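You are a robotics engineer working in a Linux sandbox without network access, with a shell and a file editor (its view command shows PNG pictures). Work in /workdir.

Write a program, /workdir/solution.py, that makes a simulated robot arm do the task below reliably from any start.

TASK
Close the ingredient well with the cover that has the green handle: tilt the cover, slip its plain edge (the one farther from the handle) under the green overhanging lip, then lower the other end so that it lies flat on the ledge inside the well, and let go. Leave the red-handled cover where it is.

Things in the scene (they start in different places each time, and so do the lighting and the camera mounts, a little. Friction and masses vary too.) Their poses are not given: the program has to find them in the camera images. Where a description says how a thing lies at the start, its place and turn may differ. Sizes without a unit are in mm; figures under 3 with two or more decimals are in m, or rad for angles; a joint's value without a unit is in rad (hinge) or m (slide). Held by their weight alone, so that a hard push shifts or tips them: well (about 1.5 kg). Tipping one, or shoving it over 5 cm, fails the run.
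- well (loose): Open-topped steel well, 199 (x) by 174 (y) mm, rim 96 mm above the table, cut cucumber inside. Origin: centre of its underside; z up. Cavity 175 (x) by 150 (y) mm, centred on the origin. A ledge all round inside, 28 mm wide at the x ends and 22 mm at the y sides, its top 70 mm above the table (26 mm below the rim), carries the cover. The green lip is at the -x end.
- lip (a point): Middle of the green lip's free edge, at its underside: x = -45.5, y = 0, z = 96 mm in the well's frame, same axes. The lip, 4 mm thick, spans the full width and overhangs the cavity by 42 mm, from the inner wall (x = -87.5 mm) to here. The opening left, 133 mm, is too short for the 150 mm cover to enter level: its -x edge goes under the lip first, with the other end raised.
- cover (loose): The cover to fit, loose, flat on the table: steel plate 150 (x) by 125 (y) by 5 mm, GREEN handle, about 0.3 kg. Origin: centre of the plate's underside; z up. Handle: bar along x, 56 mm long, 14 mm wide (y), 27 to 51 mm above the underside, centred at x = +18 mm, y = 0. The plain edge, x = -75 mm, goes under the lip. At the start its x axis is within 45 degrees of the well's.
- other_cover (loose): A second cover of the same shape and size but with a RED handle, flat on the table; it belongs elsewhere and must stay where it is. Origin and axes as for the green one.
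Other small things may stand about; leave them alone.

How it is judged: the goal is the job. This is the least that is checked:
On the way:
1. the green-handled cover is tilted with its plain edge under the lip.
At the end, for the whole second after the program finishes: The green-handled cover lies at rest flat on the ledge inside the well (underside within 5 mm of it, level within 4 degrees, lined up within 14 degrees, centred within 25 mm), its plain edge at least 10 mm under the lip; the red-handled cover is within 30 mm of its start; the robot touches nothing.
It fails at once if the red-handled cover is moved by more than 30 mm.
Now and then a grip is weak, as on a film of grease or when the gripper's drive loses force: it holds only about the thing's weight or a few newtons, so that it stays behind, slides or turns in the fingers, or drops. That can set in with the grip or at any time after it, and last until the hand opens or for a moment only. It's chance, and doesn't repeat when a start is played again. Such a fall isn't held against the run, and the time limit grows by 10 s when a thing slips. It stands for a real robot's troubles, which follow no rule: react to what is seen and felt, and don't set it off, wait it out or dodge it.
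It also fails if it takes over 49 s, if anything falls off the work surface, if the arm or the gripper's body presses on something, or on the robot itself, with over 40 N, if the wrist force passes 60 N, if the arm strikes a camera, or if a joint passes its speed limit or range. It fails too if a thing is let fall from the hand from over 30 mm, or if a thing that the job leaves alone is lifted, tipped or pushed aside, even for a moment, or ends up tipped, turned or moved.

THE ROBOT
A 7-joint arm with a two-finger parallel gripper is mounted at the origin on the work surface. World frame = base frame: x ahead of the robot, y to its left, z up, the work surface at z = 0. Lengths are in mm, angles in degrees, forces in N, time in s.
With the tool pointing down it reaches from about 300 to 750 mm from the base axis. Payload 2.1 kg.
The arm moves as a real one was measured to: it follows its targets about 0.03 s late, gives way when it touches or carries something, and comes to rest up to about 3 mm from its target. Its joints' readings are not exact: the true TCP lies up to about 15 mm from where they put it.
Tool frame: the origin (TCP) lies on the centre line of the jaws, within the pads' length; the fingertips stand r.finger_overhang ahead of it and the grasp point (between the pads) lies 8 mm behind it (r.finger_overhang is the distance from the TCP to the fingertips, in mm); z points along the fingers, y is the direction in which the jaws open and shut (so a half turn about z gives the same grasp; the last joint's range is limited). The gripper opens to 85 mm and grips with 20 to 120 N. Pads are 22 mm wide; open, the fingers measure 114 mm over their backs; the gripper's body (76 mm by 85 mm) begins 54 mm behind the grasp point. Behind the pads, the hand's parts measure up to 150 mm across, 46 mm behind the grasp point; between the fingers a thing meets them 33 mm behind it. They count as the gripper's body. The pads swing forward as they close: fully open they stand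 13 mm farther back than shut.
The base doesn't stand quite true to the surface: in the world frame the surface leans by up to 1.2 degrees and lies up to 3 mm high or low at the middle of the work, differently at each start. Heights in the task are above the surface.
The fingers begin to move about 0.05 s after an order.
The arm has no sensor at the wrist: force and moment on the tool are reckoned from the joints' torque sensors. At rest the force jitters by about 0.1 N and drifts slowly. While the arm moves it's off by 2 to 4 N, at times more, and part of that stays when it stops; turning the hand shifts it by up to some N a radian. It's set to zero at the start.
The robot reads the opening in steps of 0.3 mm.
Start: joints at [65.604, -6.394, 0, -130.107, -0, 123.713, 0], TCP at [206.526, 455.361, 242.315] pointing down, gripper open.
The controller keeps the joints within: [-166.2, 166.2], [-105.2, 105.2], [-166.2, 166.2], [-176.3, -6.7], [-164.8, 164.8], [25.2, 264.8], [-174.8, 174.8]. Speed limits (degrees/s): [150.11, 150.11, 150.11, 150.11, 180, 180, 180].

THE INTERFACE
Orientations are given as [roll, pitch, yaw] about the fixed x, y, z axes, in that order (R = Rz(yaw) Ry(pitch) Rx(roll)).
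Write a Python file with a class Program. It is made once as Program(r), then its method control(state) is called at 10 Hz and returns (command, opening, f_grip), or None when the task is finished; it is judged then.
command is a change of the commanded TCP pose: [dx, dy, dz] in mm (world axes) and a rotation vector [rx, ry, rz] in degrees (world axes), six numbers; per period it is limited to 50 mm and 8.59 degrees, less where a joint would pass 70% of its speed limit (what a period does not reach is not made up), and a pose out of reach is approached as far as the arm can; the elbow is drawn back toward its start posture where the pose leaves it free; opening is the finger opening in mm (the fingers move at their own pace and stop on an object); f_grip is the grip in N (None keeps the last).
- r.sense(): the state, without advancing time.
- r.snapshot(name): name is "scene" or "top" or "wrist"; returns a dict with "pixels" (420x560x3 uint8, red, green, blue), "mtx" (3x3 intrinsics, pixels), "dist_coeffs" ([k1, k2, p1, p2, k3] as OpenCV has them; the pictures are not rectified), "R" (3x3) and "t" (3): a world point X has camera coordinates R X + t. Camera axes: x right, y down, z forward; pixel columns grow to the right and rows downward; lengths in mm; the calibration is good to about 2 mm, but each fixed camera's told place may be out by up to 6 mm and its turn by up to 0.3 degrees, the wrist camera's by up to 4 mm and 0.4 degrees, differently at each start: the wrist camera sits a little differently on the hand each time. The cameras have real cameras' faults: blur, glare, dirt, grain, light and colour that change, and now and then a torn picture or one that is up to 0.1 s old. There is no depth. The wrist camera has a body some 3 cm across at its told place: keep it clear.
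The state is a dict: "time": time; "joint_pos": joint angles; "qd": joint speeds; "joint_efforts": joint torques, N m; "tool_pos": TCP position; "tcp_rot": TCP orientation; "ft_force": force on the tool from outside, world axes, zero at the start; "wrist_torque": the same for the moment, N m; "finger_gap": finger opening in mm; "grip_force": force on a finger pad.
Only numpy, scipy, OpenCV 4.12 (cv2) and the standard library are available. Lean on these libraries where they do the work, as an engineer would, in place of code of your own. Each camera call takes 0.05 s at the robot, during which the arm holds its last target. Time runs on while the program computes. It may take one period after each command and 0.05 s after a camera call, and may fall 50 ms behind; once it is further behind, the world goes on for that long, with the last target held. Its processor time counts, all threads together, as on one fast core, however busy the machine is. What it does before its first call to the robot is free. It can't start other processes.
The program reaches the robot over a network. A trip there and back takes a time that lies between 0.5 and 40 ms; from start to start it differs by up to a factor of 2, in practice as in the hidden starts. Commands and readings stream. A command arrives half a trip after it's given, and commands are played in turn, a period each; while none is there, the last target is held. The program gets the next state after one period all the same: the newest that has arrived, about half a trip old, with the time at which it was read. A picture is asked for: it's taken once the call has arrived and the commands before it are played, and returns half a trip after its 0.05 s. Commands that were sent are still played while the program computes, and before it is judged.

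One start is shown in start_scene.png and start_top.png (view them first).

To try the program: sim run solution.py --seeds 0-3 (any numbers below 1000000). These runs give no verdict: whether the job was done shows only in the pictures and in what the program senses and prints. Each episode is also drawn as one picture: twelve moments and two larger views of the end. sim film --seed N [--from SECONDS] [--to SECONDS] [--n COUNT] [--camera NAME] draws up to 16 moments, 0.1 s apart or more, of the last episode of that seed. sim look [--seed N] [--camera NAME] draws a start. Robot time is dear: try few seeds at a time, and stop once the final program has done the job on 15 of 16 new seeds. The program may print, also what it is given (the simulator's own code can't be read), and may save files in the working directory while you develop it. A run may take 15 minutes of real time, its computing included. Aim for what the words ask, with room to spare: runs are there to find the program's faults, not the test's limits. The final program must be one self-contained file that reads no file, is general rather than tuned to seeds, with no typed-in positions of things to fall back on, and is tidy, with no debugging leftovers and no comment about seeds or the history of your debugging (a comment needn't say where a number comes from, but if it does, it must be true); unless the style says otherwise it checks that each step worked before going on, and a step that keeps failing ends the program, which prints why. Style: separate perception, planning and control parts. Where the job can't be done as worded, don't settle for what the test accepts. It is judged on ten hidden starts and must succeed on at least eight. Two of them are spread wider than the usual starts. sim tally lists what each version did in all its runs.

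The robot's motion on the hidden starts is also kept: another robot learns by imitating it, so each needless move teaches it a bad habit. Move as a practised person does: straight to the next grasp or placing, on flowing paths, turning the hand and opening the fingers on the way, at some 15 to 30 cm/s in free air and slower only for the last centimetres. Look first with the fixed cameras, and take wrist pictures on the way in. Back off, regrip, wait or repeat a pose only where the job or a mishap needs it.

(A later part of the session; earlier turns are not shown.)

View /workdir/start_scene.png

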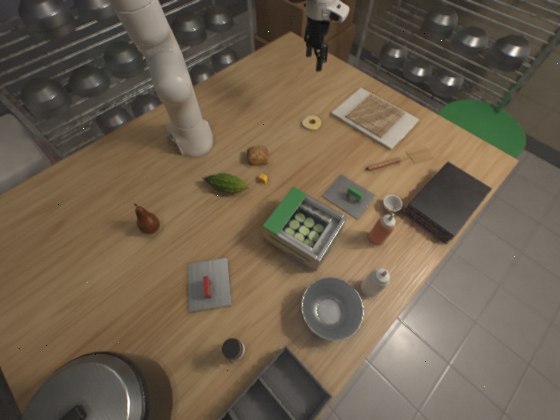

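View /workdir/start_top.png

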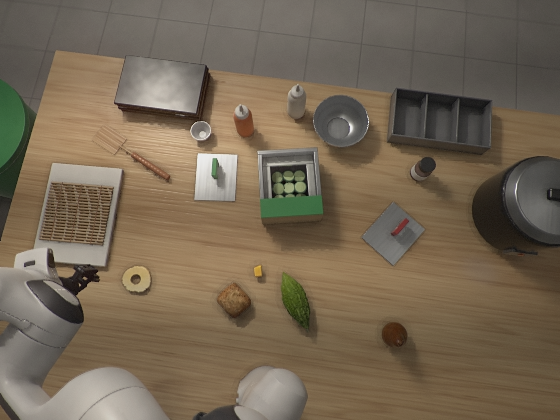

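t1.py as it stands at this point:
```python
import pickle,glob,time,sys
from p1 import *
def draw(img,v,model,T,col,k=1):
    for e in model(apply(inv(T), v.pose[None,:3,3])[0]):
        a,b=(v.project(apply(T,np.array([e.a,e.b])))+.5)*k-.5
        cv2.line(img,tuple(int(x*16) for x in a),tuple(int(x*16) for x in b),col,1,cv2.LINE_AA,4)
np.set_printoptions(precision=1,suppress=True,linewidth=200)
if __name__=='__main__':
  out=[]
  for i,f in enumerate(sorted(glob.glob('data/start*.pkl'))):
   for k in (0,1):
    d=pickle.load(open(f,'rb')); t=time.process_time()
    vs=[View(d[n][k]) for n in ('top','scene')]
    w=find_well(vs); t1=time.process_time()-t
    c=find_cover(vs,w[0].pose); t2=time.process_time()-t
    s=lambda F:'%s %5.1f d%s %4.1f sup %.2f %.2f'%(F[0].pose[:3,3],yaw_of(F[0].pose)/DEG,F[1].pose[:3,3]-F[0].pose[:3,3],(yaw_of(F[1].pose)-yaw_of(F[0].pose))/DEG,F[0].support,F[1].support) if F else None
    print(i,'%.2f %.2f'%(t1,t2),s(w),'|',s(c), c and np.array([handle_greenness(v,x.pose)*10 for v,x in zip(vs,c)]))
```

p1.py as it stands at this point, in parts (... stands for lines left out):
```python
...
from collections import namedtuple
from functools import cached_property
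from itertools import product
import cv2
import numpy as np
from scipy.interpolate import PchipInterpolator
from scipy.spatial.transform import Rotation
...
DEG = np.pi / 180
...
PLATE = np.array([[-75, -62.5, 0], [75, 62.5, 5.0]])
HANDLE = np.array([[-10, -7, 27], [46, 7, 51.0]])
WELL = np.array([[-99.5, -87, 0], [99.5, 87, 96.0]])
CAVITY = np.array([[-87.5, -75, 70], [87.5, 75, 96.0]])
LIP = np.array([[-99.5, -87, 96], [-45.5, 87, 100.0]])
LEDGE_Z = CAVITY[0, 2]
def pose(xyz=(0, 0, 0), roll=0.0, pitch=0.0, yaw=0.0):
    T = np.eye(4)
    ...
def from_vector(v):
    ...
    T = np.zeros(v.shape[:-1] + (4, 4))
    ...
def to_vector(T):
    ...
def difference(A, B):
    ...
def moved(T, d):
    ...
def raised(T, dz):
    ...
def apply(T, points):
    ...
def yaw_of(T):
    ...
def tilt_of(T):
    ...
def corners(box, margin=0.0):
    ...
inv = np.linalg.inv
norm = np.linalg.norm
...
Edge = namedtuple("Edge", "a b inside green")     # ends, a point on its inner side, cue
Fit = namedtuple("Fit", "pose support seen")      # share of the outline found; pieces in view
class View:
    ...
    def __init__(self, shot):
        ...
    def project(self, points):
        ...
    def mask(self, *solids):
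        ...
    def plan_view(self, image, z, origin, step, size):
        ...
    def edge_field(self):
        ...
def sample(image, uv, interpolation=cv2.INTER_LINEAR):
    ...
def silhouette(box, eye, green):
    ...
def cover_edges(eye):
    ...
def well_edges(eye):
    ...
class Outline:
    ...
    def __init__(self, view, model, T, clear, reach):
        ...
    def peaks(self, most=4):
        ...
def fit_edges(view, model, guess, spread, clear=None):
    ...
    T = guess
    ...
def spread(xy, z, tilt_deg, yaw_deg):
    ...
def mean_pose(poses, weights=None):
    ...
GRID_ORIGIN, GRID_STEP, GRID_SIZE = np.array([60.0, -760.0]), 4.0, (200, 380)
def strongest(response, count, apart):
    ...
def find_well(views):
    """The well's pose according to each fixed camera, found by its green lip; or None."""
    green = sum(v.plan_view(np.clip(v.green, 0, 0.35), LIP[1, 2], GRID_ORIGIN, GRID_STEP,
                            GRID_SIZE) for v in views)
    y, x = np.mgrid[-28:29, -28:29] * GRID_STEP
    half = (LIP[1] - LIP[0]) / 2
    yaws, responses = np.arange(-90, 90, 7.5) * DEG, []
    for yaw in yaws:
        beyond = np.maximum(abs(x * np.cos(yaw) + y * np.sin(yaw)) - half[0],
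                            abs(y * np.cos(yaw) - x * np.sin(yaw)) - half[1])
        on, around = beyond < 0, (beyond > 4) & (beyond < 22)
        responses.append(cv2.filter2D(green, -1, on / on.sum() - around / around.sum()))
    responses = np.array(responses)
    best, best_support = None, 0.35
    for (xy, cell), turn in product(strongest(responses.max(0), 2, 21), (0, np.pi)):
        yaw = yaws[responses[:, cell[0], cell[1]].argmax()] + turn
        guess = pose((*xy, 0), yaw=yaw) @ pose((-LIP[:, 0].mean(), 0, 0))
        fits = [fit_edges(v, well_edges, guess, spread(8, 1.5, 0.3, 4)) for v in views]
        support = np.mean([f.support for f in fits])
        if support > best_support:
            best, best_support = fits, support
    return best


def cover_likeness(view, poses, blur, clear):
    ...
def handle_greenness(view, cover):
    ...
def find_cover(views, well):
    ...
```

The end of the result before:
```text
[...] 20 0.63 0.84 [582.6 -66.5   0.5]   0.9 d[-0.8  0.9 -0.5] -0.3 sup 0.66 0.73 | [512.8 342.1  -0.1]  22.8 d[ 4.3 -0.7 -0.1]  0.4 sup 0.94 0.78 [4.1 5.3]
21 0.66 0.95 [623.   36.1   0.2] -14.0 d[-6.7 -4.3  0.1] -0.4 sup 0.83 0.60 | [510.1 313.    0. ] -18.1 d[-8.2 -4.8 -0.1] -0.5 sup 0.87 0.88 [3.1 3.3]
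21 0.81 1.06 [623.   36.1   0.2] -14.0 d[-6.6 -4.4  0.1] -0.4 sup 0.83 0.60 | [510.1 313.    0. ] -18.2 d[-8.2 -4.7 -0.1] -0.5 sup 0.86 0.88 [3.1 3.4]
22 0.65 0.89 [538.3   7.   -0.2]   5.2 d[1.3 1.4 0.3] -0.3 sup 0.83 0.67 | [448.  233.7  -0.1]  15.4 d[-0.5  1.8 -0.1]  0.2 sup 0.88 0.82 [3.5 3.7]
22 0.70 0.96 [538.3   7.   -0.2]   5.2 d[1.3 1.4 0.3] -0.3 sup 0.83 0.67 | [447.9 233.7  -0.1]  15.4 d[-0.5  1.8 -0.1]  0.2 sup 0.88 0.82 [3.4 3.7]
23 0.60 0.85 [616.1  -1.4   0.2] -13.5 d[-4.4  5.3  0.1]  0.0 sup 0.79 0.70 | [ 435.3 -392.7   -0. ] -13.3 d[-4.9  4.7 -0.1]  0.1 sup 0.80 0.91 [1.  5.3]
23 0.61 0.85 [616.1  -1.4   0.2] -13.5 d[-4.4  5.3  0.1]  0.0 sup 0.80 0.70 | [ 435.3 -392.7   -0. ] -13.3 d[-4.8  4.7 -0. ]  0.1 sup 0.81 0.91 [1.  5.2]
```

```bash
cd /workdir; sed -i 's|cv2.filter2D(green, -1, on / on.sum() - around / around.sum())|cv2.filter2D(green, -1, np.float32(on / on.sum() - around / around.sum()))|' p1.py
cat > p2a.py <<'E'


def hand_solids(tool, gap):
    """Convex hulls that contain the fingers and the gripper's body."""
    solids = [corners(np.array([[-30, -45, -75], [30, 45, -40.0]]))]
    for side in (1, -1):
        finger = corners(np.array([[-14, gap / 2 - 3, -40], [14, gap / 2 + 14, 13.0]]))
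        links = corners(np.array([[-22, gap / 2 - 6, -65], [22, gap / 2 + 40, -22.0]]))
        solids += [finger * [1, side, 1], links * [1, side, 1]]
    return [apply(tool, s) for s in solids]

Key = namedtuple("Key", "pose speed")
GRASP = pose((6, 0, 29), roll=np.pi)
TURN_ARM = 250.0

def tilted(x, z, tilt_deg):
    return pose((x, 0, z), pitch=-tilt_deg * DEG) @ pose((-PLATE[0, 0], 0, 0))

class Path:
    ACCEL = 700.0
    def __init__(self, start, speed, keys):
        self.start = start
        poses = [start] + [k.pose for k in keys]
        steps = np.array([difference(b, a) for a, b in zip(poses, poses[1:])])
        lengths = np.maximum(norm(steps[:, :3], axis=1), TURN_ARM * norm(steps[:, 3:], axis=1))
        self.knots = np.r_[0, np.cumsum(np.maximum(lengths, 0.5))]
        self.limits = np.array([k.speed for k in keys], float)
        self.s, self.speed, self.residual = 0.0, speed, np.zeros(6)
        self.curve = self._curve(keys)
    def _curve(self, keys):
        return PchipInterpolator(self.knots, [np.zeros(6)] + [difference(k.pose, self.start) for k in keys])
    def revise(self, keys):
        old, self.curve = self.curve, self._curve(keys)
        self.residual += old(self.s) - self.curve(self.s)
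    @property
    def progress(self):
        return np.interp(self.s, self.knots, np.arange(len(self.knots)))
    @property
    def done(self):
        return self.s >= self.knots[-1] and norm(self.residual[:3]) < 0.7
    def advance(self):
        ahead = self.knots[1:] > self.s
        room = np.maximum(self.knots - self.s - 0.05 * self.speed, 0)
        allowed = np.sqrt(np.r_[self.limits, 10] ** 2 + 2 * 0.6 * self.ACCEL * room)
        self.speed = min(self.speed + self.ACCEL * 0.1, allowed[np.r_[ahead, True]].min())
        self.s = min(self.s + self.speed * 0.1, self.knots[-1])
        self.residual *= 0.55
        return moved(self.start, self.curve(self.s) + self.residual)

class Program:
    def __init__(self, r):
        self.r = r
        self.steps = self.task()
        self.opening, self.force = 60, 60
    def control(self, state):
        self.state = state
        self.tool = pose(state["tool_pos"], *np.array(state["tcp_rot"]) * DEG)
        goal = next(self.steps, None)
        if goal is None: return None
        d = difference(goal, self.target); self.target = goal
        return np.r_[d[:3], d[3:] / DEG], self.opening, self.force
    def follow(self, route, events=()):
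        path = Path(self.target, 0, route()); events = list(events)
        while not path.done:
            if events and path.progress >= events[0][0]:
                events.pop(0)[1](); path.revise(route())
            yield path.advance()
    def wrist(self):
        v = View(self.r.snapshot('wrist'))
        return v, v.pose @ inv(self.mount)
    def see_cover(self):
        v, tool = self.wrist()
        f = fit_edges(v, cover_edges, self.cover, spread(9, 7, 1, 2), v.mask(*hand_solids(tool, self.state['finger_gap'])))
        print('cover', self.state['time'], difference(f.pose, self.cover) * [1,1,1,57,57,57], f[1:])
        self.note(v, self.cover, f.pose, None, None)
        if f.support > .5: self.cover = f.pose
    def see_both(self):
        v, tool = self.wrist()
        hand = hand_solids(tool, self.state['finger_gap'])
        c0 = tool @ self.held
        f = fit_edges(v, cover_edges, c0, spread(3, 3, 2, 1), v.mask(*hand))
        if f.support > .5: self.held = inv(tool) @ f.pose
        g = fit_edges(v, well_edges, self.well, spread(7, 5, .7, 1.5), v.mask(*hand, apply(tool @ self.held, corners(PLATE, 3))))
        print('both', self.state['time'], to_vector(GRASP.T.T @ self.held) * [1,1,1,57,57,57], '%.2f %d' % f[1:], difference(g.pose, self.well) * [1,1,1,57,57,57], '%.2f %d' % g[1:])
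        self.note(v, c0, f.pose, self.well, g.pose)
        if g.support > .4 and g.seen > 14: self.well = g.pose
    def note(self, *a): pass
    def task(self):
        np.set_printoptions(precision=1, suppress=True, linewidth=200)
        self.target = self.tool
        views = [View(self.r.snapshot(n)) for n in ('top', 'scene')]
        self.mount = inv(self.tool) @ View(self.r.snapshot('wrist')).pose
        w = find_well(views); self.well = mean_pose([f.pose for f in w])
        c = find_cover(views, self.well); self.cover = c0 = mean_pose([f.pose for f in c])
        def approach():
            g = self.cover @ GRASP
            back = self.target0[:3, 3] - g[:3, 3]; back[2] = 0; back /= norm(back)
            return [Key(pose(back * 110 + [0, 0, 165]) @ g, 280), Key(pose(back * 12 + [0, 0, 95]) @ g, 220), Key(raised(g, 40), 150), Key(g, 80)]
        self.target0 = self.target
        yield from self.follow(approach, [(1.5, self.see_cover), (2.2, self.see_cover), (3, self.see_cover)])
        self.see_cover()
        self.opening = 0
        for _ in range(8): yield self.target
        self.held = inv(self.tool) @ self.cover
        self.see_both()
        self.well = moved(self.well, np.r_[difference(self.cover, c0)[:3], 0, 0, 0])
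        t0 = self.target
        def carry():
            over = self.well @ tilted(-30, 122, 20) @ inv(self.held)
            way = difference(over, t0); way[2] = 0; L = norm(way[:2])
            keys = [Key(raised(t0, 55), 180), Key(raised(moved(t0, way * 35 / L), 125), 220), Key(raised(moved(t0, way * (1 - 70 / L)), 160), 260), Key(over, 150)]
            for x, z, a, s in ((-31, 90, 21, 80), (-48, 78.5, 21, 50), (-67, 76.5, 17, 50), (-75, 75, 9, 80), (-75, 74, 0, 80), (-75, 67, 0, 15)):
                keys.append(Key(self.well @ tilted(x, z, a) @ inv(self.held), s))
            return keys
        yield from self.follow(carry, [(p, self.see_both) for p in (.5, 2.6, 3, 3.5, 4, 4.5, 5, 5.5)])
        for _ in range(3): yield self.target
        self.opening = 50
        for _ in range(5): yield self.target
        t1 = self.target
        yield from self.follow(lambda: [Key(raised(t1, 110), 200)])
        self.cover = self.well @ pose((0, 0, 70)); self.see_cover()
E
cat > rec.py <<'E'


# ---- development recorder
import pickle, glob, time
class _R:
    def __init__(s, r, log): s.r, s.log = r, log; s.finger_overhang = r.finger_overhang
    def sense(s): return s.r.sense()
    def snapshot(s, n):
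        x = s.r.snapshot(n); s.log['shots'].append((n, len(s.log['steps']), x, s.r.sense())); return x
_P = Program
class Program(_P):
    def __init__(s, r):
        s.log = dict(shots=[], steps=[], notes=[])
        super().__init__(_R(r, s.log))
    def note(s, v, *a): s.log['notes'].append((len(s.log['shots']) - 1,) + a)
    def control(s, st):
        t = time.process_time()
        out = super().control(st)
        s.log['steps'].append((st, out, s.target.copy(), time.process_time() - t))
        if out is None:
            f = '/workdir/data/run%03d.pkl' % len(glob.glob('/workdir/data/run*.pkl'))
            pickle.dump(s.log, open(f, 'wb')); print(f)
        return out
E
cat p1.py p2a.py rec.py > dev.py; sim run dev.py --seeds 0-1
```

```text
seed 0: ran (14.36 s, 0.72 s of it while the program computed)
  peaks (forces smoothed over 0.04 s; joint_speed as a share of its limit): {'wrist_N': 6.89, 'joint_speed': 0.42}
  printed:
    cover 3.5 [10.6  1.  10.5 -0.5 -0.2  0.3] (0.7995999254158294, 37)
    cover 3.9667 [-0.6 -1.  -3.9  0.  -0.3 -0. ] (0.8746364412742345, 35)
    cover 4.325 [-0.4  0.5  0.1  0.1 -0.2  0.2] (0.8997009966092145, 26)
    cover 5.0833 [-0.4  0.2 -0.2  0.1 -0.2  0. ] (0.9434962948579506, 25)
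    both 5.9417 [-0.3  1.6  0.3  0.7 -0.2  0.3] 0.93 25 [0. 0. 0. 0. 0. 0.] 0.00 0
    both 6.3 [-0.2  1.3  0.4  0.9 -0.2  0.2] 0.91 25 [0. 0. 0. 0. 0. 0.] 0.00 0
    both 7.2667 [-0.2  1.2  0.4  1.  -0.5  0.2] 0.89 25 [-1.5 -0.2 -0.7  0.  -0.1  0.3] 0.73 14
    both 7.6333 [-0.2  1.2  0.6  1.2 -0.6  0.2] 0.83 25 [-2.  -1.3  4.4  0.1 -0.4  1.1] 0.62 34
    both 8.0 [-0.1  1.   0.3  1.6 -0.6  0.4] 0.78 25 [ 0.4  0.2  1.2  0.  -0.2 -0.1] 0.63 37
    both 8.2667 [-0.   0.8  0.3  1.8 -0.1  0.4] 0.85 25 [ 0.8  3.1 -0.9  0.  -0.1 -0. ] 0.82 32
    both 8.525 [-0.1  0.7  0.3  2.1 -0.5  0.2] 0.83 25 [ 0.1  0.2 -0.3 -0.1 -0.1 -0. ] 0.86 35
    both 8.7833 [-0.6  0.6 -0.   2.1 -0.3 -0.1] 0.80 25 [-0.3  0.5  0.2 -0.1  0.2 -0. ] 0.71 50
    both 9.1417 [ 3.8  0.7 -0.3  2.2  0.4 -0.1] 0.90 23 [-0.1  0.5  0.1  0.1 -0.1 -0. ] 0.64 38
    cover 13.0 [ 2.3 -0.3 -2.9  0.1 -0.   0. ] (0.4439348540044589, 40)
    /workdir/data/run000.pkl
seed 1: ran (15.86 s, 0.33 s of it while the program computed)
  peaks (forces smoothed over 0.04 s; joint_speed as a share of its limit): {'wrist_N': 5.85, 'joint_speed': 0.29}
  printed:
    cover 3.8917 [  7.8 -10.9   9.4  -0.9   0.5   0.3] (0.9199574749765276, 34)
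    cover 4.35 [-1.2 -0.6 -1.7 -0.   0.  -0. ] (0.9239851276128688, 32)
    cover 4.7083 [-0.2 -0.4 -5.  -0.   0.2  0. ] (0.9303144830294475, 28)
    cover 5.475 [-0.1  0.9  4.8  0.  -0.1 -0. ] (0.9605379423801312, 23)
    both 6.3417 [-0.4 -2.3  5.5 -0.2 -0.3  0.1] 0.97 23 [0. 0. 0. 0. 0. 0.] 0.00 0
    both 6.7 [-0.4 -2.3  5.5 -0.1 -0.4  0.1] 0.97 23 [0. 0. 0. 0. 0. 0.] 0.00 0
    both 8.2583 [-0.2 -2.2  5.7 -0.4 -0.6  0.1] 0.94 23 [-2.7  6.7 -1.8 -0.1  0.1  1.5] 0.46 22
    both 9.1167 [-0.3 -2.3  5.6 -0.3 -0.6  0.1] 0.93 23 [ 4.4  0.7 -2.  -0.2  0.2 -0.5] 0.71 32
    both 9.3833 [-0.2 -2.4  5.5 -0.1 -0.5  0.1] 0.91 23 [ 1.2 -1.4  2.1  0.4 -0.3 -0.5] 0.64 35
    both 9.75 [-0.1 -2.4  5.9  0.  -0.9  0.2] 0.86 23 [-1.   1.7  0.2 -0.1 -0.1  0.3] 0.88 29
    both 10.0083 [-0.3 -2.5  5.5 -0.  -0.5  0.1] 0.84 23 [-0.2  0.1 -0.1 -0.2 -0.1 -0. ] 0.82 39
    both 10.2667 [-0.4 -2.4  5.3  0.  -0.3 -0. ] 0.80 23 [-0.3  0.1  0.3 -0.   0.1  0. ] 0.75 49
    both 10.525 [-1.7 -2.4  5.2  0.3  0.1  0.2] 0.84 25 [-0.2  0.1  0.1  0.   0.  -0. ] 0.65 36
    cover 14.4917 [-12.5  -4.6  -2.8  -0.1  -0.   -0.1] (0.4046698497283725, 51)
    /workdir/data/run001.pkl
seed 0 drawn, picture: /workdir/pics/film_26_0.png
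seed 1 drawn, picture: /workdir/pics/film_26_1.png
2 run
```

View /workdir/pics/film_26_0.png

```bash
cd /workdir; cat > show.py <<'E'
import pickle,sys
exec(open('dev.py').read())
from t1 import draw
L=pickle.load(open('data/run%03d.pkl'%int(sys.argv[1]),'rb'))
ims=[]
for k,c0,c1,w0,w1 in L['notes']:
    n,i,x,st=L['shots'][k]; v=View(x)
    img=cv2.undistort(x['pixels'][...,::-1].copy(),v.K,x['dist_coeffs'])
    if len(sys.argv)<3:
      if c1 is not None: draw(img,v,cover_edges,c1,(0,0,255))
      if w1 is not None: draw(img,v,well_edges,w1,(255,255,0))
      if n=='wrist':
        mount=pose([ -75.907,-2.525,-131.486],*np.array([-17.124,-.0137,-90.0176])*DEG)
        m=v.mask(*hand_solids(v.pose@inv(mount),st['finger_gap']))
        cv2.drawContours(img,cv2.findContours(m,cv2.RETR_LIST,cv2.CHAIN_APPROX_SIMPLE)[0],-1,(0,255,255),1)
    cv2.putText(img,'%.2f'%st['time'],(5,410),0,.7,(255,255,255),2); ims.append(img)
while len(ims)%4: ims.append(ims[0]*0)
cv2.imwrite('pics/s.png',np.vstack([np.hstack(ims[i:i+4]) for i in range(0,len(ims),4)]))
E
cat > trk.py <<'E'
import pickle,sys
from p1 import *
np.set_printoptions(precision=1,suppress=True,linewidth=200)
L=pickle.load(open('data/run%03d.pkl'%int(sys.argv[1]),'rb'))
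sh={i for n,i,x,s in L['shots']}
prev=None
for i,(st,out,T,dt) in enumerate(L['steps']):
    m=pose(st['tool_pos'],*st['tcp_rot']*DEG)
    if prev is not None and out is not None:
        print('%5.2f'%st['time'],'*' if i in sh else ' ',st['tool_pos'],'cmd',np.array(out[0][:3]),'err',difference(m,prev)*[1,1,1,57,57,57],'F',st['ft_force'],'gap %.1f %.0f cpu %.0f'%(st['finger_gap'],st['grip_force'],dt*1e3))
    prev=T
E
python3 show.py 0; python3 trk.py 0
```

View /workdir/pics/s.png

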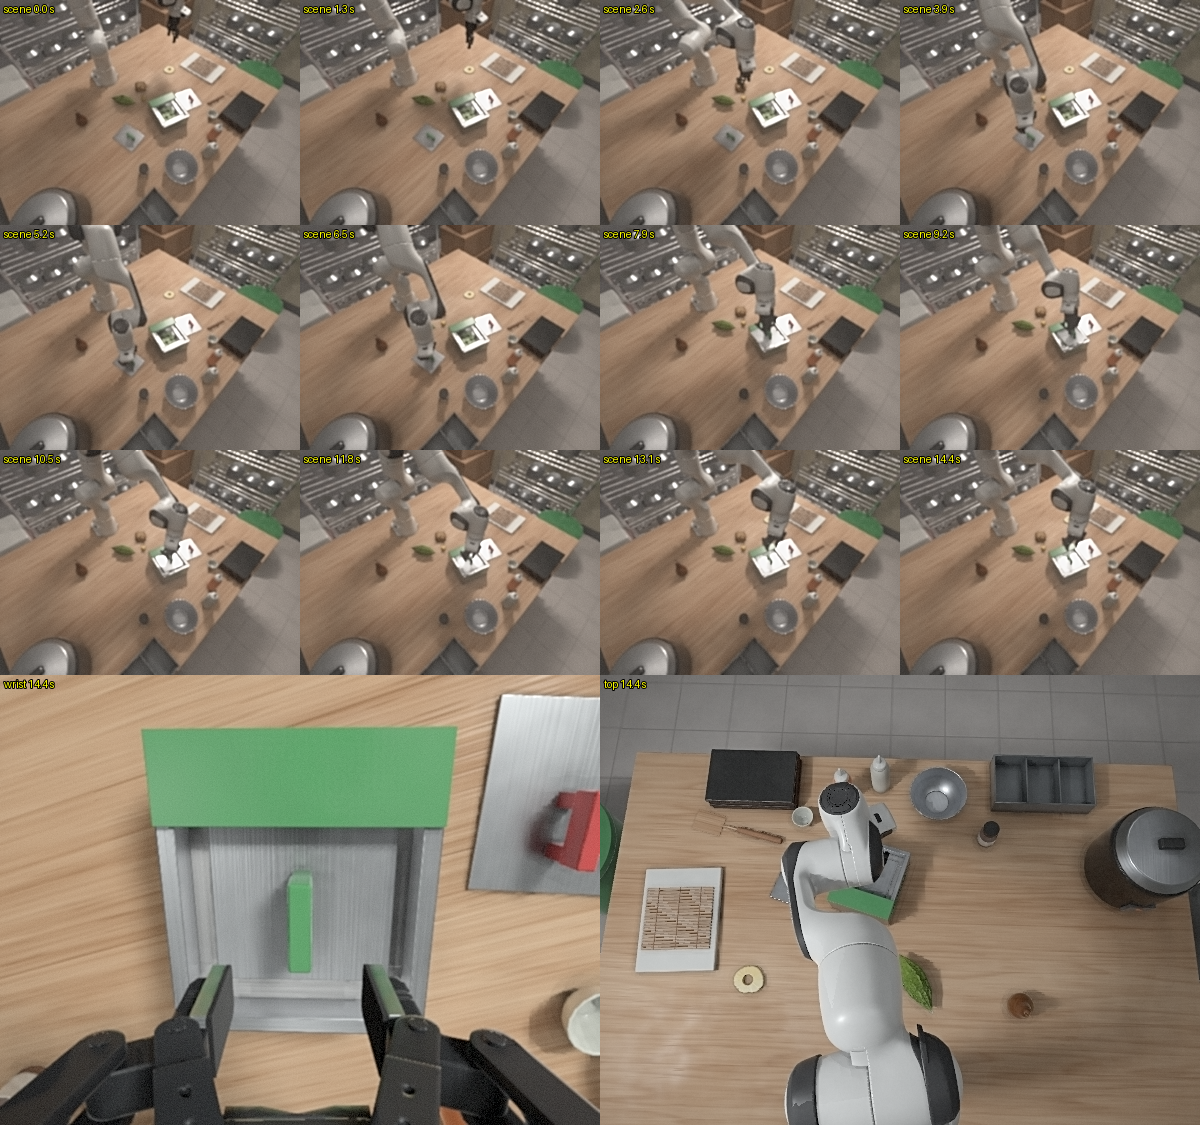

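```text
 1.00   [207.7 452.9 241.4] cmd [  6.3 -14.7  -0. ] err [-1.7  5.6 -0.3 -0.   0.   0.4] F [-1.4  2.6 -0.9] gap 80.9 0 cpu 0
 1.10   [213.5 442.1 240.6] cmd [  9.4 -21.8  -0.2] err [-2.3  9.5 -1.  -0.2  0.2  0.6] F [-1.1  3.3 -1.5] gap 67.5 0 cpu 0
 1.20   [223.  421.5 241.2] cmd [ 12.3 -28.7  -0.4] err [-2.1 10.7 -0.3 -0.2  0.3  0.8] F [ 0.3  2.4 -1.5] gap 59.9 0 cpu 0
 1.30   [234.7 394.5 242. ] cmd [ 12.2 -28.2  -0.6] err [-2.8 12.4  1.  -0.2  0.3  1. ] F [-1.   2.7 -0.2] gap 59.9 0 cpu 0
 1.40   [247.5 363.9 241.6] cmd [ 12.  -27.8  -0.8] err [-2.2 10.   1.1 -0.1  0.3  0.9] F [ 0.2  2.4 -0.4] gap 59.9 0 cpu 0
 1.50   [259.4 335.3 240.6] cmd [ 11.8 -27.4  -1. ] err [-2.2  9.3  1.  -0.   0.3  0.9] F [ 0.5  2.7 -0.7] gap 59.9 0 cpu 0
 1.60   [270.8 308.7 239.4] cmd [ 11.6 -27.   -1.2] err [-2.7 10.1  0.8  0.   0.2  0.8] F [ 1.5  2.1 -1.9] gap 59.9 0 cpu 0
 1.70   [282.6 281.9 238.1] cmd [ 11.5 -26.7  -1.4] err [-2.5 10.3  0.6  0.1  0.2  0.8] F [ 0.4  0.  -0.4] gap 59.9 0 cpu 0
 1.80   [294.3 254.8 236.6] cmd [ 11.3 -26.3  -1.7] err [-2.2  9.8  0.6  0.1  0.1  0.7] F [ 2.1 -1.3 -0.9] gap 59.9 0 cpu 0
 1.90   [305.4 228.2 235. ] cmd [ 11.2 -25.9  -1.9] err [-2.5  9.6  0.7  0.1  0.1  0.6] F [ 2.1 -1.5 -0.6] gap 59.9 0 cpu 2
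 2.00   [316.3 202.3 233.3] cmd [ 11.  -25.6  -2.1] err [-2.7  9.6  0.8  0.1  0.1  0.4] F [ 0.7  0.7 -2.1] gap 59.9 0 cpu 0
 2.10   [326.9 176.4 231.2] cmd [ 10.9 -25.3  -2.3] err [-3.2  9.3  0.9  0.   0.1  0.4] F [ 1.6 -0.8 -1.4] gap 59.9 0 cpu 1
 2.20   [337.5 150.8 229.2] cmd [ 10.7 -24.9  -2.6] err [-3.4  8.9  1.2  0.   0.2  0.3] F [ 0.9  1.5 -1.2] gap 59.9 0 cpu 0
 2.30   [348.  125.7 227.2] cmd [ 10.6 -24.6  -2.8] err [-3.7  8.8  1.7  0.1  0.1  0.3] F [ 2.3  0.4 -1. ] gap 59.9 0 cpu 2
 2.40   [357.6 100.9 224.9] cmd [ 10.5 -24.3  -3. ] err [-4.7  8.6  2.2  0.1  0.   0.2] F [ 2.8 -0.3 -1.2] gap 59.9 0 cpu 0
 2.50   [367.5  76.5 221.3] cmd [ 10.4 -24.   -3.3] err [-5.3  8.5  1.7  0.2 -0.   0.2] F [ 3.2 -1.  -1.6] gap 59.9 0 cpu 0
 2.60   [378.1  52.6 217.8] cmd [ 10.2 -23.8  -3.5] err [-5.   8.7  1.4  0.1 -0.   0.1] F [ 3.  -1.7 -1.8] gap 59.9 0 cpu 0
 2.70   [388.6  28.9 214.5] cmd [ 10.1 -23.5  -3.8] err [-4.8  8.8  1.7  0.1 -0.   0.1] F [ 3.  -1.4 -2. ] gap 59.9 0 cpu 0
 2.80   [398.6   5.2 211. ] cmd [ 10.  -23.2  -4. ] err [-4.9  8.5  1.9  0.1 -0.1  0. ] F [ 3.3 -2.8 -1.1] gap 59.9 0 cpu 1
 2.90   [408.5 -18.8 207. ] cmd [  9.9 -23.   -4.3] err [-4.9  7.8  1.9 -0.1 -0.1 -0. ] F [ 3.8 -1.7 -0.6] gap 59.9 0 cpu 1
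 3.00   [418.3 -41.9 202.8] cmd [  9.4 -21.8  -4.3] err [-5.1  7.7  1.9 -0.2 -0.1 -0.1] F [ 3.9 -2.  -1.3] gap 59.9 0 cpu 2
 3.10   [428.  -64.2 198.4] cmd [  7.8 -18.1  -4.1] err [-4.8  7.1  1.9 -0.2 -0.1 -0.1] F [ 3.6 -2.  -0.4] gap 59.9 0 cpu 0
 3.20   [436.6 -84.4 194. ] cmd [  8.3 -19.3  -7.7] err [-3.9  5.1  1.6 -0.2 -0.1 -0.2] F [ 2.6 -2.1 -1. ] gap 59.9 0 cpu 0
 3.30   [ 444.3 -101.5  189. ] cmd [  8.5 -19.7 -11.5] err [-4.6  7.3  4.3 -0.2 -0.1 -0.2] F [ 2.2 -1.  -1.6] gap 59.9 0 cpu 0
 3.40   [ 452.1 -120.5  179.7] cmd [  7.9 -18.4 -14.3] err [-5.2  7.9  6.5 -0.2 -0.1 -0.2] F [ 1.5 -0.7  1. ] gap 59.9 0 cpu 0
 3.50 * [ 460.1 -140.9  165.4] cmd [ 11.3 -14.6 -11.3] err [-5.2  6.   6.5 -0.2  0.  -0.2] F [ 3.5 -1.5  0.5] gap 59.9 0 cpu 37
 3.67   [ 470.1 -154.8  150.7] cmd [  6.5  -8.8 -11.4] err [-6.4  6.7  3.2 -0.2  0.1 -0.1] F [0.8 0.3 0.9] gap 59.9 0 cpu 0
 3.77   [ 479.5 -164.8  144.8] cmd [  3.4  -4.5 -10.4] err [-3.6  5.5  8.7 -0.1 -0.2 -0.1] F [ 3.7 -3.3  2.6] gap 59.9 0 cpu 0
 3.87   [ 483.9 -176.   129.7] cmd [  2.5  -3.9 -13.4] err [-2.6 -1.3  4.  -0.2  0.2 -0.2] F [ 3.1 -3.4 -1.1] gap 59.9 0 cpu 0
 3.97 * [ 486.9 -177.8  116. ] cmd [  1.4  -3.4 -16.9] err [-2.1  0.8  3.7 -0.3  0.2 -0.1] F [ 3.3 -2.6 -0.8] gap 59.9 0 cpu 36
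 4.12   [ 489.  -179.   104.3] cmd [  0.6  -1.5 -13.5] err [-1.4  3.1  8.8 -0.2  0.2 -0.1] F [ 4.6 -3.3  2.5] gap 59.9 0 cpu 0
 4.22   [ 488.9 -182.7   90.5] cmd [ 0.1 -0.3 -8.4] err [-2.1  0.8  8.5 -0.   0.1 -0.1] F [ 5.2 -3.7  1.9] gap 59.9 0 cpu 0
 4.33 * [ 488.8 -184.9   73.7] cmd [-0.2  0.1 -8.1] err [-2.4 -1.1  0.1 -0.3  0.3 -0.1] F [ 1.1 -3.1 -1.8] gap 59.9 0 cpu 35
 4.48   [ 491.3 -182.6   68.6] cmd [-0.1  0.1 -8.1] err [ 0.4  1.1  3.1 -0.3  0.1 -0.1] F [ 3.7 -2.6  2.2] gap 59.9 0 cpu 1
 4.58   [ 490.6 -182.8   64.3] cmd [-0.1  0.  -8.1] err [-0.2  0.9  7.  -0.   0.1 -0.1] F [ 3.6 -3.1  1.9] gap 59.9 0 cpu 0
 4.68   [ 489.3 -184.    53.7] cmd [-0.   0.  -8.1] err [-1.4 -0.4  4.4 -0.1  0.2 -0.1] F [ 3.5 -3.6  0.5] gap 59.9 0 cpu 0
 4.78   [ 489.4 -183.3   43.4] cmd [-0.   0.  -3.8] err [-1.3  0.3  2.1 -0.2  0.2 -0.1] F [ 2.6 -3.1 -0. ] gap 59.9 0 cpu 1
 4.88   [ 489.7 -182.5   37.4] cmd [-0.  0. -1.] err [-1.   1.1 -0.1 -0.2  0.1 -0.1] F [ 3.5 -2.5 -0.5] gap 59.9 0 cpu 0
 4.98   [ 490.1 -182.8   36.3] cmd [-0.   0.  -0.8] err [-0.6  0.8 -0.2 -0.1 -0.  -0.2] F [ 2.7 -3.1 -0.4] gap 59.9 0 cpu 0
 5.08 * [ 490.5 -183.2   36.3] cmd [0. 0. 0.] err [-0.1  0.4  0.6  0.  -0.1 -0.1] F [ 3.3 -3.   0.4] gap 59.9 0 cpu 36
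 5.24   [ 490.5 -183.    35.9] cmd [0. 0. 0.] err [-0.1  0.6  0.2  0.  -0.  -0. ] F [ 2.9 -3.4  0.3] gap 55.4 0 cpu 0
 5.34   [ 490.7 -182.7   35.5] cmd [0. 0. 0.] err [ 0.   0.8 -0.1  0.  -0.  -0. ] F [ 2.9 -2.8 -0.4] gap 40.6 0 cpu 0
 5.44   [ 490.6 -183.    35.2] cmd [0. 0. 0.] err [-0.1  0.6 -0.5  0.  -0.  -0. ] F [ 3.3 -4.   0.3] gap 25.5 0 cpu 0
 5.54   [ 490.9 -183.5   35.6] cmd [0. 0. 0.] err [ 0.2  0.1 -0.1 -0.  -0.1  0. ] F [ 3.4 -3.6 -2.1] gap 13.2 59 cpu 0
 5.64   [ 490.8 -183.1   35.4] cmd [0. 0. 0.] err [ 0.1  0.5 -0.3  0.  -0.1 -0. ] F [ 2.6 -3.1  0.2] gap 13.2 59 cpu 0
 5.74   [ 490.8 -183.1   35.4] cmd [0. 0. 0.] err [ 0.1  0.4 -0.3  0.  -0.  -0. ] F [ 3.4 -3.3 -0.2] gap 13.2 59 cpu 1
 5.84   [ 490.8 -183.1   35.4] cmd [0. 0. 0.] err [ 0.1  0.4 -0.3  0.  -0.  -0. ] F [ 3.3 -3.  -0.4] gap 13.2 59 cpu 0
 5.94 * [ 490.8 -183.2   35.4] cmd [0.  0.  7.3] err [ 0.1  0.4 -0.3  0.  -0.  -0. ] F [ 3.3 -3.2 -0.5] gap 13.2 59 cpu 46
 6.10   [ 491.2 -183.3   36.7] cmd [ 0.   0.  14.3] err [ 0.5  0.3 -6.3 -0.  -0.1 -0. ] F [ 3.1 -1.4 -6.8] gap 13.2 59 cpu 0
 6.20   [ 492.  -183.3   45.4] cmd [ 0.  0. 18.] err [  1.4   0.3 -11.9  -0.1  -0.2   0. ] F [ 5.  -3.1 -7.7] gap 13.2 59 cpu 0
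 6.30 * [ 493. -183.   65.] cmd [ 0.   0.  17.3] err [  2.4   0.5 -10.2  -0.   -0.3   0. ] F [ 3.  -2.1 -5.6] gap 13.2 59 cpu 46
 6.47   [ 491.3 -182.7   86.5] cmd [ 1.6  4.6 22.9] err [ 0.6  0.8 -6.1  0.1 -0.2  0. ] F [ 2.8 -2.5 -5.5] gap 13.2 59 cpu 0
 6.57   [ 492.2 -181.9   98.1] cmd [ 3.5 10.1 22.7] err [ -0.   -3.  -17.4  -0.    0.    0.1] F [ 2.9 -3.6 -9.5] gap 13.2 59 cpu 0
 6.67   [ 496.7 -175.1  126.3] cmd [ 4.4 12.5 17.5] err [  0.9  -6.2 -11.9   0.   -0.1   0.3] F [ 3.4 -4.  -5.2] gap 13.2 59 cpu 2
 6.77   [ 500.5 -161.   154.4] cmd [ 4.5 12.9  9.1] err [ 0.4 -4.7 -1.3  0.2 -0.1  0.4] F [ 3.7 -5.3 -3. ] gap 13.2 59 cpu 0
 6.87   [ 503.8 -146.2  166.5] cmd [ 6.7 19.3  8.5] err [-0.8 -2.7  1.7  0.2  0.2  0.4] F [ 2.  -1.8 -1.8] gap 13.2 59 cpu 0
 6.97   [ 508.8 -131.8  168.1] cmd [ 8.1 23.2  7.4] err [-2.6 -7.7 -5.2  0.3  0.8  0.6] F [ 2.7 -5.9 -5.4] gap 13.2 59 cpu 0
 7.07   [ 518.1 -110.7  174.4] cmd [ 9.  25.8  6.1] err [-1.3 -9.8 -6.2  0.3  0.7  0.7] F [ 3.4 -5.7 -5.5] gap 13.2 59 cpu 0
 7.17   [526.9 -82.6 184.3] cmd [ 9.5 27.1  4.6] err [-1.6 -7.6 -2.4  0.4  0.7  0.9] F [ 4.6 -3.7 -2.6] gap 13.2 59 cpu 0
 7.27 * [534.9 -54.7 190.6] cmd [ 8.9 25.2  2.9] err [-3.  -6.8 -0.8  0.4  0.8  1. ] F [ 3.9 -3.8 -0.5] gap 13.2 59 cpu 54
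 7.43   [541.  -32.  190.9] cmd [ 6.9 19.8  1.2] err [-5.8 -9.3 -3.3  0.5  1.1  0.7] F [  3.6 -11.1  -4.5] gap 13.2 59 cpu 0
 7.53   [550.4 -14.4 194.7] cmd [ 5.2 14.9  0.2] err [ -3.4 -11.6  -0.8   0.2   0.5   0.7] F [ 5.2 -7.8 -2.1] gap 13.2 59 cpu 0
 7.63 * [555.4  13.1 194.8] cmd [ 4.7 16.5 -0.5] err [-3.5  1.  -0.9  0.4  0.5  0.7] F [ 3.2 -1.9 -2.5] gap 13.2 59 cpu 58
 7.80   [559.5  20.9 193.3] cmd [ 5.7 18.  -1.2] err [-4.1 -7.6 -1.8  0.3  0.9  0.3] F [ 2.7 -9.  -2.6] gap 13.2 59 cpu 0
 7.90   [565.9  33.6 194.3] cmd [ 5.1 15.7 -1.9] err [ -3.4 -12.9   0.4   0.2   0.5   0.5] F [ 4.7 -9.2 -1.2] gap 13.2 59 cpu 0
 8.00 * [570.   60.7 191.3] cmd [ 2.8  9.5 -1.6] err [-4.5 -1.5 -0.7  0.3  0.6  0.7] F [ 3.2 -3.5 -1.2] gap 13.2 59 cpu 57
 8.17   [573.9  70.1 188.2] cmd [ 0.4  2.2 -1.3] err [-3.3 -1.7 -2.2  0.4  0.8  0.3] F [ 3.  -7.3 -2.5] gap 13.2 59 cpu 0
 8.27 * [576.8  70.7 189.2] cmd [-0.   1.8 -5.5] err [-0.8 -3.3  0.   0.   0.3  0.1] F [ 2.9 -6.8 -1.3] gap 13.2 59 cpu 58
 8.43   [575.9  77.2 185.1] cmd [-0.3  1.  -9.5] err [-1.7  1.5  1.4  0.2  0.7  0.1] F [ 3.7 -6.  -0.2] gap 13.2 59 cpu 0
 8.53 * [576.1  76.6 178.6] cmd [ -0.3   0.9 -10.2] err [-1.2 -0.1  4.4  0.   0.5 -0. ] F [ 3.8 -6.6 -0.2] gap 13.2 59 cpu 49
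 8.68   [575.   77.4 164.8] cmd [-0.5  0.6 -6.6] err [-2.  -0.3  0.7  0.2  0.5  0. ] F [ 3.8 -6.  -1. ] gap 13.2 59 cpu 0
 8.78 * [575.   78.3 158.4] cmd [-1.9  1.2 -3.1] err [-1.5 -0.   0.9  0.   0.4  0. ] F [ 4.3 -6.2  0.5] gap 13.2 59 cpu 63
 8.94   [574.5  79.4 152.4] cmd [-4.   1.5 -2.8] err [-0.  -0.1 -1.9  0.2  0.4 -0. ] F [ 3.2 -6.5 -0.2] gap 13.2 59 cpu 0
 9.04   [572.6  80.4 150.7] cmd [-5.   1.6 -2.6] err [ 2.1 -0.7 -0.8  0.   0.3 -0. ] F [ 4.5 -6.9 -1.3] gap 13.2 59 cpu 0
 9.14 * [567.4  83.1 146.8] cmd [-6.8  2.1 -3. ] err [ 1.8  0.4 -2.1  0.   0.4 -0. ] F [ 5.8 -5.6 -1.8] gap 13.2 59 cpu 53
 9.30   [561.7  84.6 144.7] cmd [-6.   1.8 -2.5] err [ 2.9 -0.2 -1.2  0.1  0.5 -0. ] F [ 6.6 -6.3 -0.5] gap 13.2 59 cpu 0
 9.40   [555.5  85.8 142.2] cmd [-5.9  1.8 -2.1] err [ 2.7 -0.8 -1.3 -0.1  0.1 -0. ] F [ 3.9 -7.  -1.8] gap 13.2 59 cpu 1
 9.50   [547.7  88.3 138.4] cmd [-4.2  1.3 -1.9] err [ 0.9 -0.1 -3.  -0.2 -0.4 -0.1] F [ 5.2 -4.8 -2.4] gap 13.2 59 cpu 0
 9.60   [543.5  89.2 137.3] cmd [-1.2  0.4 -1.8] err [ 0.9 -0.5 -2.3 -0.2 -0.6 -0.1] F [ 4.7 -7.  -1.2] gap 13.2 59 cpu 0
 9.70   [540.2  89.2 135.9] cmd [-0.6  0.2 -2.7] err [-1.2 -0.8 -1.8 -0.2 -0.4 -0.1] F [ 5.4 -7.1 -2.8] gap 13.2 59 cpu 1
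 9.80   [538.6  89.5 134.8] cmd [-0.4  0.1 -2.5] err [-2.2 -0.7 -0.2 -0.4 -0.8 -0.1] F [ 5.6 -6.1 -0.5] gap 13.2 59 cpu 0
 9.90   [537.9  89.7 131.8] cmd [-0.3  0.1 -2.5] err [-2.4 -0.6 -0.8 -0.4 -0.7 -0.1] F [ 4.1 -6.4  0.1] gap 13.2 59 cpu 0
10.00   [538.5  90.  128.8] cmd [-0.1  0.  -2.5] err [-1.6 -0.4 -1.3 -0.3 -0.7 -0.1] F [ 3.2 -6.7 -2.5] gap 13.2 59 cpu 1
10.10   [538.4  89.9 126.5] cmd [ 0.5 -0.1 -2.3] err [-1.6 -0.6 -1.1 -0.4 -0.7 -0.1] F [ 5.1 -4.5  0.8] gap 13.2 59 cpu 0
10.20   [537.9  89.7 124.2] cmd [ 1.3 -0.4 -2. ] err [-2.5 -0.6 -1.1 -0.4 -0.8 -0.1] F [ 2.9 -6.5 -3.2] gap 13.2 59 cpu 0
10.30   [538.5  89.5 121.8] cmd [ 1.6 -0.5 -2.1] err [-3.3 -0.4 -1.5 -0.5 -1.  -0.1] F [ 4.4 -5.4 -1.5] gap 13.2 59 cpu 0
10.40   [540.6  88.9 119.9] cmd [ 1.4 -0.4 -2.7] err [-2.8 -0.6 -1.2 -0.5 -0.9 -0.1] F [ 4.3 -4.4 -2.6] gap 13.2 59 cpu 0
10.50   [543.2  88.3 117.9] cmd [ 0.6 -0.1 -2.7] err [-1.6 -0.8 -0.5 -0.4 -0.6 -0.1] F [ 3.  -5.4 -2.6] gap 13.2 59 cpu 0
10.60   [545.   88.2 115.2] cmd [ 0.1 -0.  -0.8] err [-0.3 -0.7 -0.6 -0.2 -0.1 -0.1] F [ 4.4 -6.2 -2.3] gap 13.2 59 cpu 0
10.70   [545.1  88.6 112.8] cmd [ 0.  -0.  -0.9] err [-0.3 -0.4 -2.2 -0.2  0.1 -0.1] F [ 4.4 -5.4 -2.8] gap 13.2 59 cpu 0
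10.80   [544.9  88.6 112.6] cmd [ 0.   0.  -1.3] err [-0.6 -0.3 -1.5 -0.2  0.1 -0.1] F [ 4.1 -5.5 -1.7] gap 13.2 59 cpu 0
10.90   [544.7  88.9 112.5] cmd [ 0.   0.  -1.6] err [-0.7 -0.1 -0.3 -0.2  0.1 -0.1] F [ 4.  -5.1 -1.6] gap 13.2 59 cpu 0
11.00   [544.7  88.9 111.6] cmd [ 0.   0.  -1.7] err [-0.8 -0.   0.5 -0.1  0.1 -0.1] F [ 4.1 -5.6 -0. ] gap 13.2 59 cpu 0
11.10   [544.8  88.9 111.4] cmd [ 0.   0.  -1.7] err [-0.7 -0.1  2.  -0.1  0.1 -0.1] F [ 3.1 -6.5  1.7] gap 13.2 60 cpu 0
11.20   [545.1  88.9 111.2] cmd [0. 0. 0.] err [-0.4 -0.1  3.4 -0.1  0.1 -0.1] F [ 2.  -6.6  4.2] gap 13.2 60 cpu 0
11.30   [545.3  88.9 111.1] cmd [0. 0. 0.] err [-0.2 -0.   3.3 -0.1  0.  -0.1] F [ 1.  -7.   4.6] gap 13.2 60 cpu 0
11.40   [545.3  88.9 111.1] cmd [0. 0. 0.] err [-0.2 -0.   3.3 -0.1  0.  -0.1] F [ 0.9 -7.   5.1] gap 13.2 60 cpu 0
11.50   [545.3  88.9 111. ] cmd [0. 0. 0.] err [-0.2 -0.   3.3 -0.1  0.  -0.1] F [ 0.8 -7.   5.2] gap 13.2 60 cpu 0
11.60   [545.2  89.  110.6] cmd [0. 0. 0.] err [-0.3  0.   2.9 -0.1  0.  -0.1] F [ 2.1 -6.4  0.8] gap 17.9 0 cpu 0
11.70   [545.   89.1 107.9] cmd [0. 0. 0.] err [-0.5  0.1  0.1 -0.1  0.1 -0. ] F [ 4.7 -5.9 -0.1] gap 32.8 0 cpu 0
11.80   [545.3  89.1 107.2] cmd [0. 0. 0.] err [-0.2  0.1 -0.5 -0.1  0.  -0. ] F [ 5.3 -5.9  0.3] gap 47.6 0 cpu 1
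11.90   [545.5  89.  107.3] cmd [0. 0. 0.] err [-0.   0.  -0.4 -0.1  0.  -0. ] F [ 5.6 -6.2 -0.4] gap 50.1 0 cpu 0
12.00   [545.5  89.  107.3] cmd [0. 0. 7.] err [-0.  -0.  -0.4 -0.1  0.  -0. ] F [ 5.8 -6.  -0.5] gap 50.1 0 cpu 1
12.10   [546.2  89.2 109.1] cmd [ 0.  0. 14.] err [ 0.7  0.2 -5.6 -0.1 -0.2 -0.1] F [ 4.2 -5.9 -1.4] gap 50.1 0 cpu 0
12.20   [547.1  89.2 119. ] cmd [ 0.  0. 20.] err [ 1.6  0.3 -9.7 -0.1 -0.3 -0.1] F [ 3.7 -4.6 -2.4] gap 50.1 0 cpu 0
12.30   [547.4  89.2 139. ] cmd [ 0.  0. 20.] err [ 1.9  0.2 -9.8 -0.1 -0.4 -0.1] F [ 4.1 -5.4 -3.2] gap 50.1 0 cpu 0
12.40   [547.   89.2 162.9] cmd [ 0.   0.  18.1] err [ 1.5  0.2 -5.9 -0.1 -0.4 -0.1] F [ 4.  -5.2 -2.8] gap 50.1 0 cpu 0
12.50   [546.3  89.1 182.6] cmd [ 0.   0.  13.6] err [ 0.8  0.2 -4.3 -0.1 -0.4 -0.1] F [ 5.3 -5.2 -1.2] gap 50.1 0 cpu 0
12.60   [546.3  89.1 196.9] cmd [0.  0.  9.5] err [ 0.8  0.1 -3.5 -0.1 -0.3 -0.1] F [ 4.6 -5.4 -1.4] gap 50.1 0 cpu 0
12.70   [546.4  89.  207.2] cmd [0.  0.  5.2] err [ 0.9  0.1 -2.7 -0.1 -0.3 -0.1] F [ 4.7 -5.1 -1.3] gap 50.1 0 cpu 0
12.80   [546.3  89.  213.9] cmd [0.  0.  1.1] err [ 0.8  0.1 -1.2 -0.1 -0.2 -0.1] F [ 6.  -4.7 -2.1] gap 50.1 0 cpu 0
12.90   [546.1  89.1 216.5] cmd [0.  0.  1.5] err [ 0.6  0.1  0.3 -0.2 -0.2 -0.1] F [ 4.2 -6.7 -0.9] gap 50.1 0 cpu 1
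```

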